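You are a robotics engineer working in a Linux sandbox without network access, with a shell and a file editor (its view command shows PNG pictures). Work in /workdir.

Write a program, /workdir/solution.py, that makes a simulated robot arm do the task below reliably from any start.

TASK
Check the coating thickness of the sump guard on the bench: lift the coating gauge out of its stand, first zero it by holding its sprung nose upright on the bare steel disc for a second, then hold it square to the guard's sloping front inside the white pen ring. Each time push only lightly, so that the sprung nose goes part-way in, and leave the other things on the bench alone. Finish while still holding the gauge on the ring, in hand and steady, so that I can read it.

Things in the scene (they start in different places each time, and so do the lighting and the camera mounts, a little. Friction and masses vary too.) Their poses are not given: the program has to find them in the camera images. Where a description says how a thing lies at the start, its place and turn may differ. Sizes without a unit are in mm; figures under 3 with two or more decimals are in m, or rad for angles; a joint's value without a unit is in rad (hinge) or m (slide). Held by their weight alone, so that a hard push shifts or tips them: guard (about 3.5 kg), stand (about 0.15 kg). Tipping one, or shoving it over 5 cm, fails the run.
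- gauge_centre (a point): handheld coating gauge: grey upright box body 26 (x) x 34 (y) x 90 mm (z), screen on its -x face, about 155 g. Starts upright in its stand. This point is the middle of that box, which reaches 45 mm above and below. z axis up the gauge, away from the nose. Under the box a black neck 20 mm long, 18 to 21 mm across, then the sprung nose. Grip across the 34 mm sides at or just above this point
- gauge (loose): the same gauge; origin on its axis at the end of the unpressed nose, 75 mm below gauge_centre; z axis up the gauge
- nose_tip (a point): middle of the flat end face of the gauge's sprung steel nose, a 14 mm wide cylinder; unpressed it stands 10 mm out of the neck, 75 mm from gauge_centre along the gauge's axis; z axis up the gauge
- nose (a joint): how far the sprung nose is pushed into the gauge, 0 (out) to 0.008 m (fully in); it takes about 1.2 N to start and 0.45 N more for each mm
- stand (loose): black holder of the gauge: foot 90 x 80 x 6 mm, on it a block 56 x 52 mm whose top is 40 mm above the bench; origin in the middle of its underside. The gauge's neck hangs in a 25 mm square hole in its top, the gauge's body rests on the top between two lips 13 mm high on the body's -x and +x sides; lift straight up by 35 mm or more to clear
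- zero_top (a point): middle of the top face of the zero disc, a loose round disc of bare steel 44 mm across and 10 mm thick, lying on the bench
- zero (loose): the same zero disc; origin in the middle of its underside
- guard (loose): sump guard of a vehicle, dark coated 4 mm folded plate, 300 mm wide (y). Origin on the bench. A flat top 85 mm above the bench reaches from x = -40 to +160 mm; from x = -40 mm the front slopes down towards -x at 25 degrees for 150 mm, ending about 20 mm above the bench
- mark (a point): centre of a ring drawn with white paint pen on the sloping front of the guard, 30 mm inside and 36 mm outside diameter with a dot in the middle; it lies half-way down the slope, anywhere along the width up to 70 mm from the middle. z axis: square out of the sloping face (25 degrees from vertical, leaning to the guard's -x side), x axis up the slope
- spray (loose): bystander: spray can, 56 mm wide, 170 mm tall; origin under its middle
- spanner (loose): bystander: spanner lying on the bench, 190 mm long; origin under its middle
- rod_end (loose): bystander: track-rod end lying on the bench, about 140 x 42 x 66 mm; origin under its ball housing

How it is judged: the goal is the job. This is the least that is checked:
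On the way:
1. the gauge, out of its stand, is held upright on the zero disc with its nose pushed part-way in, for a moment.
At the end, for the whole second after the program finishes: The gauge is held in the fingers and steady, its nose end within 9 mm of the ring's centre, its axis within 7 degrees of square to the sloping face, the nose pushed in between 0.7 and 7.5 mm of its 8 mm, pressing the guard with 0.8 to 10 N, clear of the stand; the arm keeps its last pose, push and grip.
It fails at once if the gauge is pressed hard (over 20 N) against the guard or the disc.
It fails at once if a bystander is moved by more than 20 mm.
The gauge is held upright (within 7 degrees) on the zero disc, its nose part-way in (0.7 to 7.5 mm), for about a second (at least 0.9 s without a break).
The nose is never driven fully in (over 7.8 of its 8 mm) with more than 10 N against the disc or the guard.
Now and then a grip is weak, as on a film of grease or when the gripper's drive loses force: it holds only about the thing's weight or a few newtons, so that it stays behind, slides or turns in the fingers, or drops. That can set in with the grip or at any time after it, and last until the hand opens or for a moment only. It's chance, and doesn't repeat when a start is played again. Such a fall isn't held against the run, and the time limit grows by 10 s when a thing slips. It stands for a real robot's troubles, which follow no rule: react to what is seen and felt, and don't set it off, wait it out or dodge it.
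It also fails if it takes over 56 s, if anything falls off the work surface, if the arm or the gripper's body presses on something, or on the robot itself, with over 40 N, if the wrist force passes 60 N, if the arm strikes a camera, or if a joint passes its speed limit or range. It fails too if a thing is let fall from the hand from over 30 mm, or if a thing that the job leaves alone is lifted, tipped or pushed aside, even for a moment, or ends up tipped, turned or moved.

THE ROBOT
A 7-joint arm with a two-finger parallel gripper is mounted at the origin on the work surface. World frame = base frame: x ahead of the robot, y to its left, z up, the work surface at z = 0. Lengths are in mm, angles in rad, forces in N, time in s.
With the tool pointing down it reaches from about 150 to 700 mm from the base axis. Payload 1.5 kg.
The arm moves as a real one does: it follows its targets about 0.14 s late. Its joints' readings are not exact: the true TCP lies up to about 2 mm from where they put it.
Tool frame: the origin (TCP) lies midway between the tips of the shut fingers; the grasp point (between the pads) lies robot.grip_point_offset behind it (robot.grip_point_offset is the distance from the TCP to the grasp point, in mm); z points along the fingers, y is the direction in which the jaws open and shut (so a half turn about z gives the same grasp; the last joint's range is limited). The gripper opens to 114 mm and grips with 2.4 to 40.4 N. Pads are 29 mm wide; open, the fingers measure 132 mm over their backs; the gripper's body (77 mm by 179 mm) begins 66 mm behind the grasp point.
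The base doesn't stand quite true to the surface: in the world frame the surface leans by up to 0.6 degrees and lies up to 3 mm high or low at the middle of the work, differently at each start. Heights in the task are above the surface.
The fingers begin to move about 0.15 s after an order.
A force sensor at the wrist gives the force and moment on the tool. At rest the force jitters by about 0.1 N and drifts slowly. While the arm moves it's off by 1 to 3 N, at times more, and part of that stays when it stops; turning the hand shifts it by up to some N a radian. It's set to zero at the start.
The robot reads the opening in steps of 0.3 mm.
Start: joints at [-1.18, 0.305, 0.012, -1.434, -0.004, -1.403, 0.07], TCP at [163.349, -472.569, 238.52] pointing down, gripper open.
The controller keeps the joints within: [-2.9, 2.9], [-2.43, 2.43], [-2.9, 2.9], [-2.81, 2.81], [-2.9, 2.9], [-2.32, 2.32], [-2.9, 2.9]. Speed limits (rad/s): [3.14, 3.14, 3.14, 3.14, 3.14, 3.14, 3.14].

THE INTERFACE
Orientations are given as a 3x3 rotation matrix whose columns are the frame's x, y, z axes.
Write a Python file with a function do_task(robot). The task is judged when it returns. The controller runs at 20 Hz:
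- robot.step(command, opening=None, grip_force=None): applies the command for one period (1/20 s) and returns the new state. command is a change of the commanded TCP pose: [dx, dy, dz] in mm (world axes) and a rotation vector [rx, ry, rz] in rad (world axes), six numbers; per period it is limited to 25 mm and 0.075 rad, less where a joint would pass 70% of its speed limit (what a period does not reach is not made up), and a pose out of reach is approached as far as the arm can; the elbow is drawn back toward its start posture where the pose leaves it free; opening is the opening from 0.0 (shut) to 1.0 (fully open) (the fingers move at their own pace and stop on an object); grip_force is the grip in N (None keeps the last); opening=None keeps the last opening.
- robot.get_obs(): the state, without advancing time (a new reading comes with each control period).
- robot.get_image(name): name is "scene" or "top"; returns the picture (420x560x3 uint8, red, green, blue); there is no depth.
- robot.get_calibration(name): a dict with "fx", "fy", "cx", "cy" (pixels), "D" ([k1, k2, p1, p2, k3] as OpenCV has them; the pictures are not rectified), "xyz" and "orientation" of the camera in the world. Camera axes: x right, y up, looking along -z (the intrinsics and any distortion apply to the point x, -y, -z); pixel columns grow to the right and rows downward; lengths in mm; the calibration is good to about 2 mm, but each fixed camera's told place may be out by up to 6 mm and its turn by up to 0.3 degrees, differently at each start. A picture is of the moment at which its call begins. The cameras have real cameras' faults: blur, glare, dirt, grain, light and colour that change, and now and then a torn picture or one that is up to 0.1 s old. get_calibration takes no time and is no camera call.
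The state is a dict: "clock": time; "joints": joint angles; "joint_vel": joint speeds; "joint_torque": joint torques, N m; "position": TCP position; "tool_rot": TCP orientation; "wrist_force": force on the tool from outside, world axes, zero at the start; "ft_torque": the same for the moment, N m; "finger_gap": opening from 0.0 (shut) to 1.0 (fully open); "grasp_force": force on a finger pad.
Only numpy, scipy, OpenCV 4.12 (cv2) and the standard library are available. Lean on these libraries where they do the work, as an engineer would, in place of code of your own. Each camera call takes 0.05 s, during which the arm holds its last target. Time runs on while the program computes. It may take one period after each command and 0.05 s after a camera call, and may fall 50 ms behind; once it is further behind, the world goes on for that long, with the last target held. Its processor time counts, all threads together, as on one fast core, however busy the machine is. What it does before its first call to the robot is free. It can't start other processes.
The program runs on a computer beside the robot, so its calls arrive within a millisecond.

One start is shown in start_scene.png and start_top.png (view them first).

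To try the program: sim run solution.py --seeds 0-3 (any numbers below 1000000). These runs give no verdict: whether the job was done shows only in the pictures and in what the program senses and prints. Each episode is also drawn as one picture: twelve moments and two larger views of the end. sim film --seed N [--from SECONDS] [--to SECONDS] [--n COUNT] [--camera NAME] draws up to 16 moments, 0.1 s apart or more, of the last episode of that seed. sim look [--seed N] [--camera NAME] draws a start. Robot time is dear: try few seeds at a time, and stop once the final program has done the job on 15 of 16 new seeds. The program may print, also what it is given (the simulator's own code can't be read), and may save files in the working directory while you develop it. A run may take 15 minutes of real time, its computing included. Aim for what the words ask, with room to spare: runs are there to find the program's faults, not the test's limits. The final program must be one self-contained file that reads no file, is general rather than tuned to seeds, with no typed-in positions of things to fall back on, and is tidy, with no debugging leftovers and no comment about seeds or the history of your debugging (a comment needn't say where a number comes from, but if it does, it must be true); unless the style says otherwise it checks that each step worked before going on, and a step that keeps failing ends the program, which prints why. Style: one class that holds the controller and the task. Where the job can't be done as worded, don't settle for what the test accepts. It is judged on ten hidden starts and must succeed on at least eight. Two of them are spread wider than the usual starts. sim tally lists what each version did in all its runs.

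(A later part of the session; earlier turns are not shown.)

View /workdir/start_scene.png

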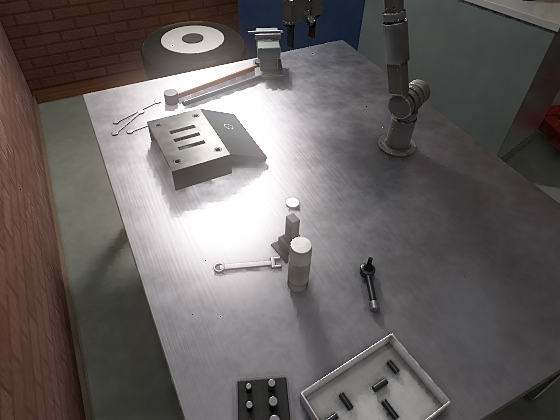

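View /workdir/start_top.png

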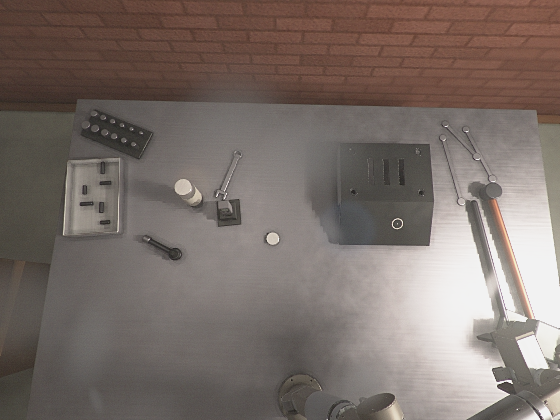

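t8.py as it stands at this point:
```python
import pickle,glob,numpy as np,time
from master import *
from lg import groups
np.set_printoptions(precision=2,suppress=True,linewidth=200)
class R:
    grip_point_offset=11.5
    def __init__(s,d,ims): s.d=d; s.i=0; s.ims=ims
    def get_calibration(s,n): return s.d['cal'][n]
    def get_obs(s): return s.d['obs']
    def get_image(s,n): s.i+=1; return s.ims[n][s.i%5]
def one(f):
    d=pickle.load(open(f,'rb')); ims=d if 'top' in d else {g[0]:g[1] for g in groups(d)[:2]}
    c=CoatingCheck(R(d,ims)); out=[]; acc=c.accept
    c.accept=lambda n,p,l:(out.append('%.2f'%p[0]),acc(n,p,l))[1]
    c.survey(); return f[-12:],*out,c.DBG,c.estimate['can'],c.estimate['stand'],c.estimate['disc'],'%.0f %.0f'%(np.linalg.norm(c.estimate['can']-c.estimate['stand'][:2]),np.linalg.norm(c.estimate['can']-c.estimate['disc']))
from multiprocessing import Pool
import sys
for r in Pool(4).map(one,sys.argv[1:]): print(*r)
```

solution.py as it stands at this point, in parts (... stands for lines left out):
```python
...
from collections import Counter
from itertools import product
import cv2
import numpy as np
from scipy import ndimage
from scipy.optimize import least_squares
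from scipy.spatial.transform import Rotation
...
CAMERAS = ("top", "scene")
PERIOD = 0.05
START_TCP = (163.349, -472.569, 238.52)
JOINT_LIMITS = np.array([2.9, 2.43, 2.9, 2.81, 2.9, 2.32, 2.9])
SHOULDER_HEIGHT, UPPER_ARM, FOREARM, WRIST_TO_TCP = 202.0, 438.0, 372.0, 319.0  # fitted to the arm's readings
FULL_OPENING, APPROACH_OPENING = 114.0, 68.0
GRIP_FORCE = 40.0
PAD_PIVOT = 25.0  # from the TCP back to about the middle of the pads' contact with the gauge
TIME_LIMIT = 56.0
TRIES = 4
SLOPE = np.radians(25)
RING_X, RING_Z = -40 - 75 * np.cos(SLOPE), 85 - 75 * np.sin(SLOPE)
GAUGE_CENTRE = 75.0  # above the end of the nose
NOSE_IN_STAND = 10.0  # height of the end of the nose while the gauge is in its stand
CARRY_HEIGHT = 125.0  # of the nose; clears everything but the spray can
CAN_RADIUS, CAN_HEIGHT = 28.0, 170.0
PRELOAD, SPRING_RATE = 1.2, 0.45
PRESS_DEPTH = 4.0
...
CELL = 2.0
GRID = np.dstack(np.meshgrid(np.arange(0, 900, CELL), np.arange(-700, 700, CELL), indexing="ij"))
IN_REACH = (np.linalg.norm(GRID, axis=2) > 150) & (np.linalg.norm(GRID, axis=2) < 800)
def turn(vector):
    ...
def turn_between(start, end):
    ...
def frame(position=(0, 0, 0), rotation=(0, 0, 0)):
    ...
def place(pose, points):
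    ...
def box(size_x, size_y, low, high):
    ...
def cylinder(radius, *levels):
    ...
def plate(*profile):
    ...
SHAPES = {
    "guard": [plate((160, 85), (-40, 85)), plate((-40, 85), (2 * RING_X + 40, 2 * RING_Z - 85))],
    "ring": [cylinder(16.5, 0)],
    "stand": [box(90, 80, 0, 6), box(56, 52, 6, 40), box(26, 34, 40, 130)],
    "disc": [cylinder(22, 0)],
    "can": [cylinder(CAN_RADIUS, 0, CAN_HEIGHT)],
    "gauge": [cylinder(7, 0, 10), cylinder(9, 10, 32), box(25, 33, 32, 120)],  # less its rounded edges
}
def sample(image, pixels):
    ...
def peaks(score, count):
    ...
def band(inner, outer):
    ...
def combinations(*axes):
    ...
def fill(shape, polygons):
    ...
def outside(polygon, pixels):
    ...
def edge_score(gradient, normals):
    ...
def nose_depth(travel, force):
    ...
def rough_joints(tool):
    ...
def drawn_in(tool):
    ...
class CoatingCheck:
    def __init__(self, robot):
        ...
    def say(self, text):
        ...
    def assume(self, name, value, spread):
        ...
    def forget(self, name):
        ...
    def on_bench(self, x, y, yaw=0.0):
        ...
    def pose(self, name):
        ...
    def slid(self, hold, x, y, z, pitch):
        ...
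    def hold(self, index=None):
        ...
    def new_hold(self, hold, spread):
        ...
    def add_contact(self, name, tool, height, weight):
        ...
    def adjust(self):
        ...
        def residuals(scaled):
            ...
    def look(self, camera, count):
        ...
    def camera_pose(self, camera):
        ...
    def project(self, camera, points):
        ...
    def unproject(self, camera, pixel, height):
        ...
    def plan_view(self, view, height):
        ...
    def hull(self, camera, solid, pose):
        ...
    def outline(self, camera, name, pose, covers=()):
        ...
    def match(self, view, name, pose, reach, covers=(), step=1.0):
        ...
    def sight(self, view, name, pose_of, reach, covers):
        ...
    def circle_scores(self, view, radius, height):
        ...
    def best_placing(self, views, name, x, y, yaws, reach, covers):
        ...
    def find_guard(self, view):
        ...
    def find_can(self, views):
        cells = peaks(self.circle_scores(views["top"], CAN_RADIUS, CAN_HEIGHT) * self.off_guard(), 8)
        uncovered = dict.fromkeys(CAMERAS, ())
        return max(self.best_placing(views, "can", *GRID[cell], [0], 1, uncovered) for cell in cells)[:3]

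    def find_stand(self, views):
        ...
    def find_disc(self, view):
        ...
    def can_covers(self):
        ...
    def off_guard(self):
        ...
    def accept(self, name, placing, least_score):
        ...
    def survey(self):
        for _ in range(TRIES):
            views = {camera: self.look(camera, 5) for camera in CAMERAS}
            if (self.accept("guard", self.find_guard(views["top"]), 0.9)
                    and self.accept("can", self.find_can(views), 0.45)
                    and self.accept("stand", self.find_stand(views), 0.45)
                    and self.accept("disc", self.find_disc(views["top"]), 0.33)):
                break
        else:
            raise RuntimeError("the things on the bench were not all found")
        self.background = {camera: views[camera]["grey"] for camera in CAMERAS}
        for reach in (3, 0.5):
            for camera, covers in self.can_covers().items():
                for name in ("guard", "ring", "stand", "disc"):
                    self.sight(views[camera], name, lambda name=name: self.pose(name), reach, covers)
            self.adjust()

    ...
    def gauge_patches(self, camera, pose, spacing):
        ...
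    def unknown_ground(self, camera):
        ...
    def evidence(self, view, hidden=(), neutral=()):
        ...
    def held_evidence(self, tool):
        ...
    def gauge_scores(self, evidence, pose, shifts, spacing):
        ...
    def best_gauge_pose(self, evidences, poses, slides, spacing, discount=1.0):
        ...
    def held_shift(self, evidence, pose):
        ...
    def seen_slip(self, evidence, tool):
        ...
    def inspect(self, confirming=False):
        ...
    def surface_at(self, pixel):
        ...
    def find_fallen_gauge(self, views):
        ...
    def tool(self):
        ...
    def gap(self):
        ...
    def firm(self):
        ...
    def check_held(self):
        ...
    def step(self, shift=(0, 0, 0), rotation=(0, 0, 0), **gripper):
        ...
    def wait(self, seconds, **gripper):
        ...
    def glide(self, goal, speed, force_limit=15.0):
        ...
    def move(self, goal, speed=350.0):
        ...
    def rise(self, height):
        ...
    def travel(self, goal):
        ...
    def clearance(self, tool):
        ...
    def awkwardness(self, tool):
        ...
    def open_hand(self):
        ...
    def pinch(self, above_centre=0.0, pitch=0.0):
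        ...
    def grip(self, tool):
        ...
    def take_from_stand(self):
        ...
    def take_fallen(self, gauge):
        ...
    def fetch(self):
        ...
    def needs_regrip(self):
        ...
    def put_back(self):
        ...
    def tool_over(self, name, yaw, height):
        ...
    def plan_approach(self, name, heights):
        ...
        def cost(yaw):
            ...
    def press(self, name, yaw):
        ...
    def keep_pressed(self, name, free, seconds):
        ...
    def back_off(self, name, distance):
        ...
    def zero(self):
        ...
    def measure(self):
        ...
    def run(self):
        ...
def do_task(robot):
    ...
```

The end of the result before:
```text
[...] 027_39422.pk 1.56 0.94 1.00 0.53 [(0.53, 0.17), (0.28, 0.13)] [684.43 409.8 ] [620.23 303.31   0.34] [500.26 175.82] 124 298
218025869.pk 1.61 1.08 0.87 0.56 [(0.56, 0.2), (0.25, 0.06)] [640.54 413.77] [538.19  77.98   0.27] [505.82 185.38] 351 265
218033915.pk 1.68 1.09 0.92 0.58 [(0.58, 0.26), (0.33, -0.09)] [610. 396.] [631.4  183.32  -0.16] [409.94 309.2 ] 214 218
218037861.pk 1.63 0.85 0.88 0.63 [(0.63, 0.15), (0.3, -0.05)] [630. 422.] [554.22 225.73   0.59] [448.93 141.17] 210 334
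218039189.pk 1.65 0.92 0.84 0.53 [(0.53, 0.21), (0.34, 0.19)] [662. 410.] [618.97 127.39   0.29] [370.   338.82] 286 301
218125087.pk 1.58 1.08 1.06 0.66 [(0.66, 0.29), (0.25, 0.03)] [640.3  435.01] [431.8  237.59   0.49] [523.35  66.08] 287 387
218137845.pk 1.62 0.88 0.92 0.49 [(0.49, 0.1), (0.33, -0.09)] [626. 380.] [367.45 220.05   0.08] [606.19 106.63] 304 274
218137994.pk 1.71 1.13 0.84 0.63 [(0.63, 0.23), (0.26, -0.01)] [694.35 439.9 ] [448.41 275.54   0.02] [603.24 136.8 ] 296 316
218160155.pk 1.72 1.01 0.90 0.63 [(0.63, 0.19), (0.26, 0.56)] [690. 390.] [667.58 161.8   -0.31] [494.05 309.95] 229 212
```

```bash
cd /workdir; sed -i 's/CAN_HEIGHT) \* self.off_guard(), 8)/CAN_HEIGHT) * self.off_guard(), 60)/; s/self.find_can(views), 0.45)/self.find_can(views), 0.5)/; s/self.find_disc(views\["top"\]), 0.33)/self.find_disc(views["top"]), 0.36)/' master.py; OMP_NUM_THREADS=1 python3 t8.py data/* logs/r* | awk '{print $1,$2,$3,$4,$5,$10,$11,$12,$(NF-1),$NF}' | column -c 200; mv logs/* old/;  (cat master.py wrap.txt hook_drop.txt; echo "DELAYS=[0.35,1.3,13.5,0.6]") > dev.py; sim run dev.py --seeds 12-15 > o.txt; grep -v "DBG shift\|drawn" o.txt | cut -c1-190
```

```text
seed 12: ran (41.8 s, 2.9 s of it while the program computed)
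  peaks (forces smoothed over 0.04 s; joint_speed as a share of its limit): {'wrist_N': 2.41, 'joint_speed': 0.4}
  printed:
      7.8 s  holding the gauge: 34 mm, 1.5 N
    drop at 8.1
      8.8 s  put_back: the gauge has slipped out of the fingers
     13.5 s  DBG fallen 1499 0.05 [  79.78 -304.95   13.69] [-0.36  0.93 -0.01]
     13.6 s  DBG fallen 1944 0.09 [  13.54 -638.11   14.67] [-0.41  0.91 -0.01]
     13.8 s  DBG fallen 147 0.02 [ 199.22 -548.48   15.22] [-0.41 -0.91  0.  ]
     13.9 s  DBG fallen 626 0.05 [ -96.   -651.81   14.2 ] [ 0.71 -0.71  0.01]
     14.1 s  DBG fallen 66 0.07 [296.97 249.17  12.57] [-0.84 -0.54 -0.  ]
     20.5 s  holding the gauge: 34 mm, 1.6 N
     23.2 s  DBG unmoved 313 moved 412 edges 0.36 -0.02 shift [90.15 -0.   17.5 ] 37
     27.6 s  touched the disc +0.7 mm beyond where it was expected
     28.9 s  held on the disc with 3.0 N
     30.4 s  DBG unmoved 357 moved 356 edges 0.35 0.35 shift [-1.44  0.   -0.94] 1
     33.9 s  DBG unmoved 660 moved 656 edges 0.32 0.34 shift [-3.17 -0.    0.91] -2
     35.1 s  DBG unmoved 514 moved 514 edges 0.37 0.36 shift [-1.57 -0.   -0.03] -1
     38.6 s  touched the ring +0.7 mm beyond where it was expected
     39.1 s  held on the ring with 3.6 N
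     39.5 s  DBG unmoved 378 moved 382 edges 0.39 0.36 shift [-1.58  0.    0.97] -1
     39.5 s  the gauge is on the ring and can be read
    logs/r218512121.pk after 1 s: dF [-0.32 -0.22 -0.72] gap 33.9 hold [array([-0.79,  0.07, -0.85,  0.  ])] nose in ring [-0.55 -0.41 -4.19]
seed 13: ran (43.32 s, 2.87 s of it while the program computed)
  peaks (forces smoothed over 0.04 s; joint_speed as a share of its limit): {'wrist_N': 2.38, 'joint_speed': 0.24}
  printed:
      7.4 s  the grip is weak (it lifts 1.6 N); taking it again
     10.6 s  holding the gauge: 34 mm, 1.3 N
    drop at 10.9
     11.7 s  put_back: the gauge has slipped out of the fingers
     16.0 s  DBG fallen 2081 0.18 [  14.45 -639.46   14.93] [-0.41  0.91  0.  ]
     16.1 s  DBG fallen 1154 0.11 [  42.67 -171.58   15.08] [ 0.21 -0.98 -0.  ]
     16.2 s  DBG fallen 257 0.04 [ 189.88 -554.84   14.83] [-0.45 -0.89  0.  ]
     16.4 s  DBG fallen 729 0.19 [  -1.44 -753.22   14.9 ] [-0.5   0.87  0.  ]
     16.5 s  DBG fallen -111 0.05 [ 142.55 -327.75   14.95] [ 0.95  0.31 -0.  ]
     22.7 s  holding the gauge: 34 mm, 1.6 N
     24.9 s  DBG unmoved 381 moved 380 edges 0.31 0.32 shift [ 1.56 -0.   -1.01] 1
     29.2 s  touched the disc +0.4 mm beyond where it was expected
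     30.5 s  held on the disc with 2.6 N
     32.0 s  DBG unmoved 401 moved 403 edges 0.31 0.29 shift [-0. -0. -1.] -0
     35.4 s  DBG unmoved 759 moved 761 edges 0.33 0.32 shift [-1.54 -0.   -2.01] -1
     36.6 s  DBG unmoved 761 moved 761 edges 0.33 0.33 shift [-0.  0. -1.] -0
     40.1 s  touched the ring +0.9 mm beyond where it was expected
     40.6 s  held on the ring with 3.4 N
     41.0 s  DBG unmoved 472 moved 478 edges 0.36 0.34 shift [-3.17  0.    0.99] -2
     41.0 s  the gauge is on the ring and can be read
    logs/r218524907.pk after 1 s: dF [-0.32 -0.45 -0.54] gap 33.9 hold [array([ 1.13,  0.03, -0.7 ,  0.  ])] nose in ring [-0.76 -0.65 -4.26]
seed 14: ran (42.63 s, 3.58 s of it while the program computed)
  peaks (forces smoothed over 0.04 s; joint_speed as a share of its limit): {'wrist_N': 3.39, 'joint_speed': 0.26}
  printed:
      9.0 s  holding the gauge: 34 mm, 1.5 N
    drop at 9.3417
     10.0 s  put_back: the gauge has slipped out of the fingers
     15.2 s  DBG fallen 1324 0.03 [ -49.86 -192.77   13.18] [ 0.99 -0.16  0.  ]
     15.4 s  DBG fallen 2176 0.14 [   5.69 -639.13   14.02] [-0.36  0.93 -0.  ]
     15.5 s  DBG fallen 557 0.01 [  81.71 -582.57   14.09] [0.99 0.16 0.  ]
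     15.7 s  DBG fallen 705 0.08 [ -58.32 -319.04   13.37] [0.98 0.21 0.  ]
     15.8 s  DBG fallen 890 0.01 [ 159.96 -416.31   13.98] [-0.67  0.74 -0.  ]
     22.8 s  holding the gauge: 34 mm, 1.4 N
     25.2 s  DBG unmoved 341 moved 350 edges 0.37 0.42 shift [-3.23  0.    1.94] -2
     29.5 s  touched the disc -0.1 mm beyond where it was expected
     30.8 s  held on the disc with 3.2 N
     32.3 s  DBG unmoved 398 moved 398 edges 0.36 0.36 shift [-0. -0.  0.] -0
     34.9 s  DBG unmoved 516 moved 516 edges 0.31 0.31 shift [-0.  0.  0.] 0
     36.1 s  DBG unmoved 479 moved 481 edges 0.33 0.34 shift [0.58 0.   0.01] 1
     39.4 s  touched the ring -1.0 mm beyond where it was expected
     39.9 s  held on the ring with 3.2 N
     40.3 s  DBG unmoved 305 moved 305 edges 0.32 0.29 shift [-1.63 -0.    2.97] -1
     40.3 s  the gauge is on the ring and can be read
    logs/r218510094.pk after 1 s: dF [ 0.3  -0.02 -0.43] gap 33.9 hold [array([-0.94, -0.01,  0.19,  0.  ])] nose in ring [-0.05 -0.12 -3.65]
seed 15: ran (46.51 s, 2.66 s of it while the program computed)
  peaks (forces smoothed over 0.04 s; joint_speed as a share of its limit): {'wrist_N': 3.47, 'joint_speed': 0.48}
  printed:
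      7.5 s  holding the gauge: 34 mm, 1.8 N
    drop at 20.9917
     11.4 s  DBG unmoved 1356 moved 1364 edges 0.39 0.40 shift [-1.6  -0.    0.99] -1
     15.5 s  touched the disc -1.9 mm beyond where it was expected
     16.8 s  held on the disc with 3.3 N
     18.3 s  DBG unmoved 1341 moved 1349 edges 0.39 0.38 shift [-3.19  0.    0.95] -2
     21.7 s  measure: the gauge has slipped out of the fingers
     26.9 s  DBG fallen 1627 0.05 [  58.59 -269.84   11.68] [-0.41  0.91  0.01]
     27.0 s  DBG fallen 2535 0.44 [ 266.81 -189.81   12.2 ] [ 1.   -0.05 -0.  ]
     27.1 s  DBG fallen 1842 0.17 [   3.63 -625.99    9.49] [-0.41  0.91  0.01]
     27.3 s  DBG fallen 1525 0.19 [ -41.31 -529.37   10.08] [ 0.41 -0.91 -0.01]
     27.4 s  DBG fallen 259 0.00 [ 192.29 -554.81    9.95] [-0.45 -0.89 -0.01]
     27.6 s  the gauge lies on its side; picking it up
     33.8 s  holding the gauge: 34 mm, 2.3 N
     38.5 s  DBG unmoved 730 moved 714 edges 0.31 0.34 shift [ 0.75 -0.   -2.04] -1
     39.7 s  DBG unmoved 320 moved 325 edges 0.28 0.23 shift [-16.46  -0.     6.91] 1
     43.3 s  touched the ring +1.5 mm beyond where it was expected
     43.8 s  held on the ring with 3.1 N
     44.2 s  DBG unmoved 275 moved 417 edges 0.26 0.13 shift [20.75  0.   68.2 ] 34
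     44.2 s  the gauge is on the ring and can be read
    logs/r218520437.pk after 1 s: dF [ 0.49 -1.07  0.12] gap 33.6 hold [array([ 1.58, -0.17, -0.12,  0.  ])] nose in ring [ 0.18  0.42 -4.25]
4 run
bash: column: command not found
multiprocessing.pool.RemoteTraceback: 
"""
Traceback (most recent call last):
  File "/workdir/t8.py", line 15, in one
    c.survey(); return f[-12:],*out,c.DBG,c.estimate['can'],c.estimate['stand'],c.estimate['disc'],'%.0f %.0f'%(np.linalg.norm(c.estimate['can']-c.estimate['stand'][:2]),np.linalg.norm(c.estimate['can']-c.estimate['disc']))
    ~~~~~~~~^^
  File "/workdir/master.py", line 424, in survey
    raise RuntimeError("the things on the bench were not all found")
RuntimeError: the things on the bench were not all found
"""

The above exception was the direct cause of the following exception:

Traceback (most recent call last):
  File "/workdir/t8.py", line 18, in <module>
    for r in Pool(4).map(one,sys.argv[1:]): print(*r)
             ~~~~~~~~~~~^^^^^^^^^^^^^^^^^^
RuntimeError: the things on the bench were not all found
```

```bash
cd /workdir; cat > t9.py <<'E'
import pickle,glob
from master import *
np.set_printoptions(precision=2,suppress=True,linewidth=200)
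exec(open('t8.py').read().split('def one')[0])
d=pickle.load(open(glob.glob('data/017*')[0],'rb')); c=CoatingCheck(R(d,d))
V={n:c.look(n,5) for n in CAMERAS}; c.accept('guard',c.find_guard(V['top']),0)
S=c.circle_scores(V['top'],28,170)*c.off_guard()
for cell in peaks(S,60):
    if np.linalg.norm(GRID[cell]-(642,365))<70: print(GRID[cell],S[cell],np.array(c.best_placing(V,'can',*GRID[cell],[0],1,dict.fromkeys(CAMERAS,()))),np.array(c.best_placing(V,'can',*GRID[cell],[0],4,dict.fromkeys(CAMERAS,()))))
print(S[peaks(S,60)[-1]],S[321-4:321+4,532-4:532+4])
o=[]
for n in CAMERAS:
    u=c.project(n,np.array([642,365,90.])); o.append(cv2.resize(cv2.getRectSubPix(d[n][0],(80,80),tuple(u)),None,fx=6,fy=6))
cv2.imwrite('a.png',np.hstack(o)[...,::-1])
E
python3 t9.py
```

View /workdir/a.png

```text
[630. 358.] 0.3189253 [  0.4  629.73 354.56   0.  ] [  0.78 641.19 364.53   0.  ]
[600. 332.] 0.30245376 [  0.12 600.   332.     0.  ] [  0.13 615.16 345.19   0.  ]
[586. 384.] 0.22745897 [  0.14 582.78 387.52   0.  ] [  0.18 583.06 390.94   0.  ]
[630. 418.] 0.19670369 [  0.26 626.46 418.09   0.  ] [  0.29 623.75 428.48   0.  ]
0.18688612 [[0.24 0.22 0.21 0.15 0.13 0.11 0.11 0.05]
 [0.16 0.16 0.17 0.18 0.21 0.19 0.13 0.12]
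 [0.14 0.11 0.15 0.21 0.16 0.19 0.14 0.15]
 [0.07 0.1  0.15 0.21 0.16 0.11 0.14 0.15]
 [0.06 0.12 0.23 0.32 0.14 0.22 0.23 0.19]
 [0.06 0.1  0.17 0.28 0.25 0.26 0.25 0.25]
 [0.07 0.1  0.17 0.26 0.24 0.23 0.26 0.24]
 [0.05 0.09 0.14 0.27 0.28 0.28 0.24 0.23]]
```

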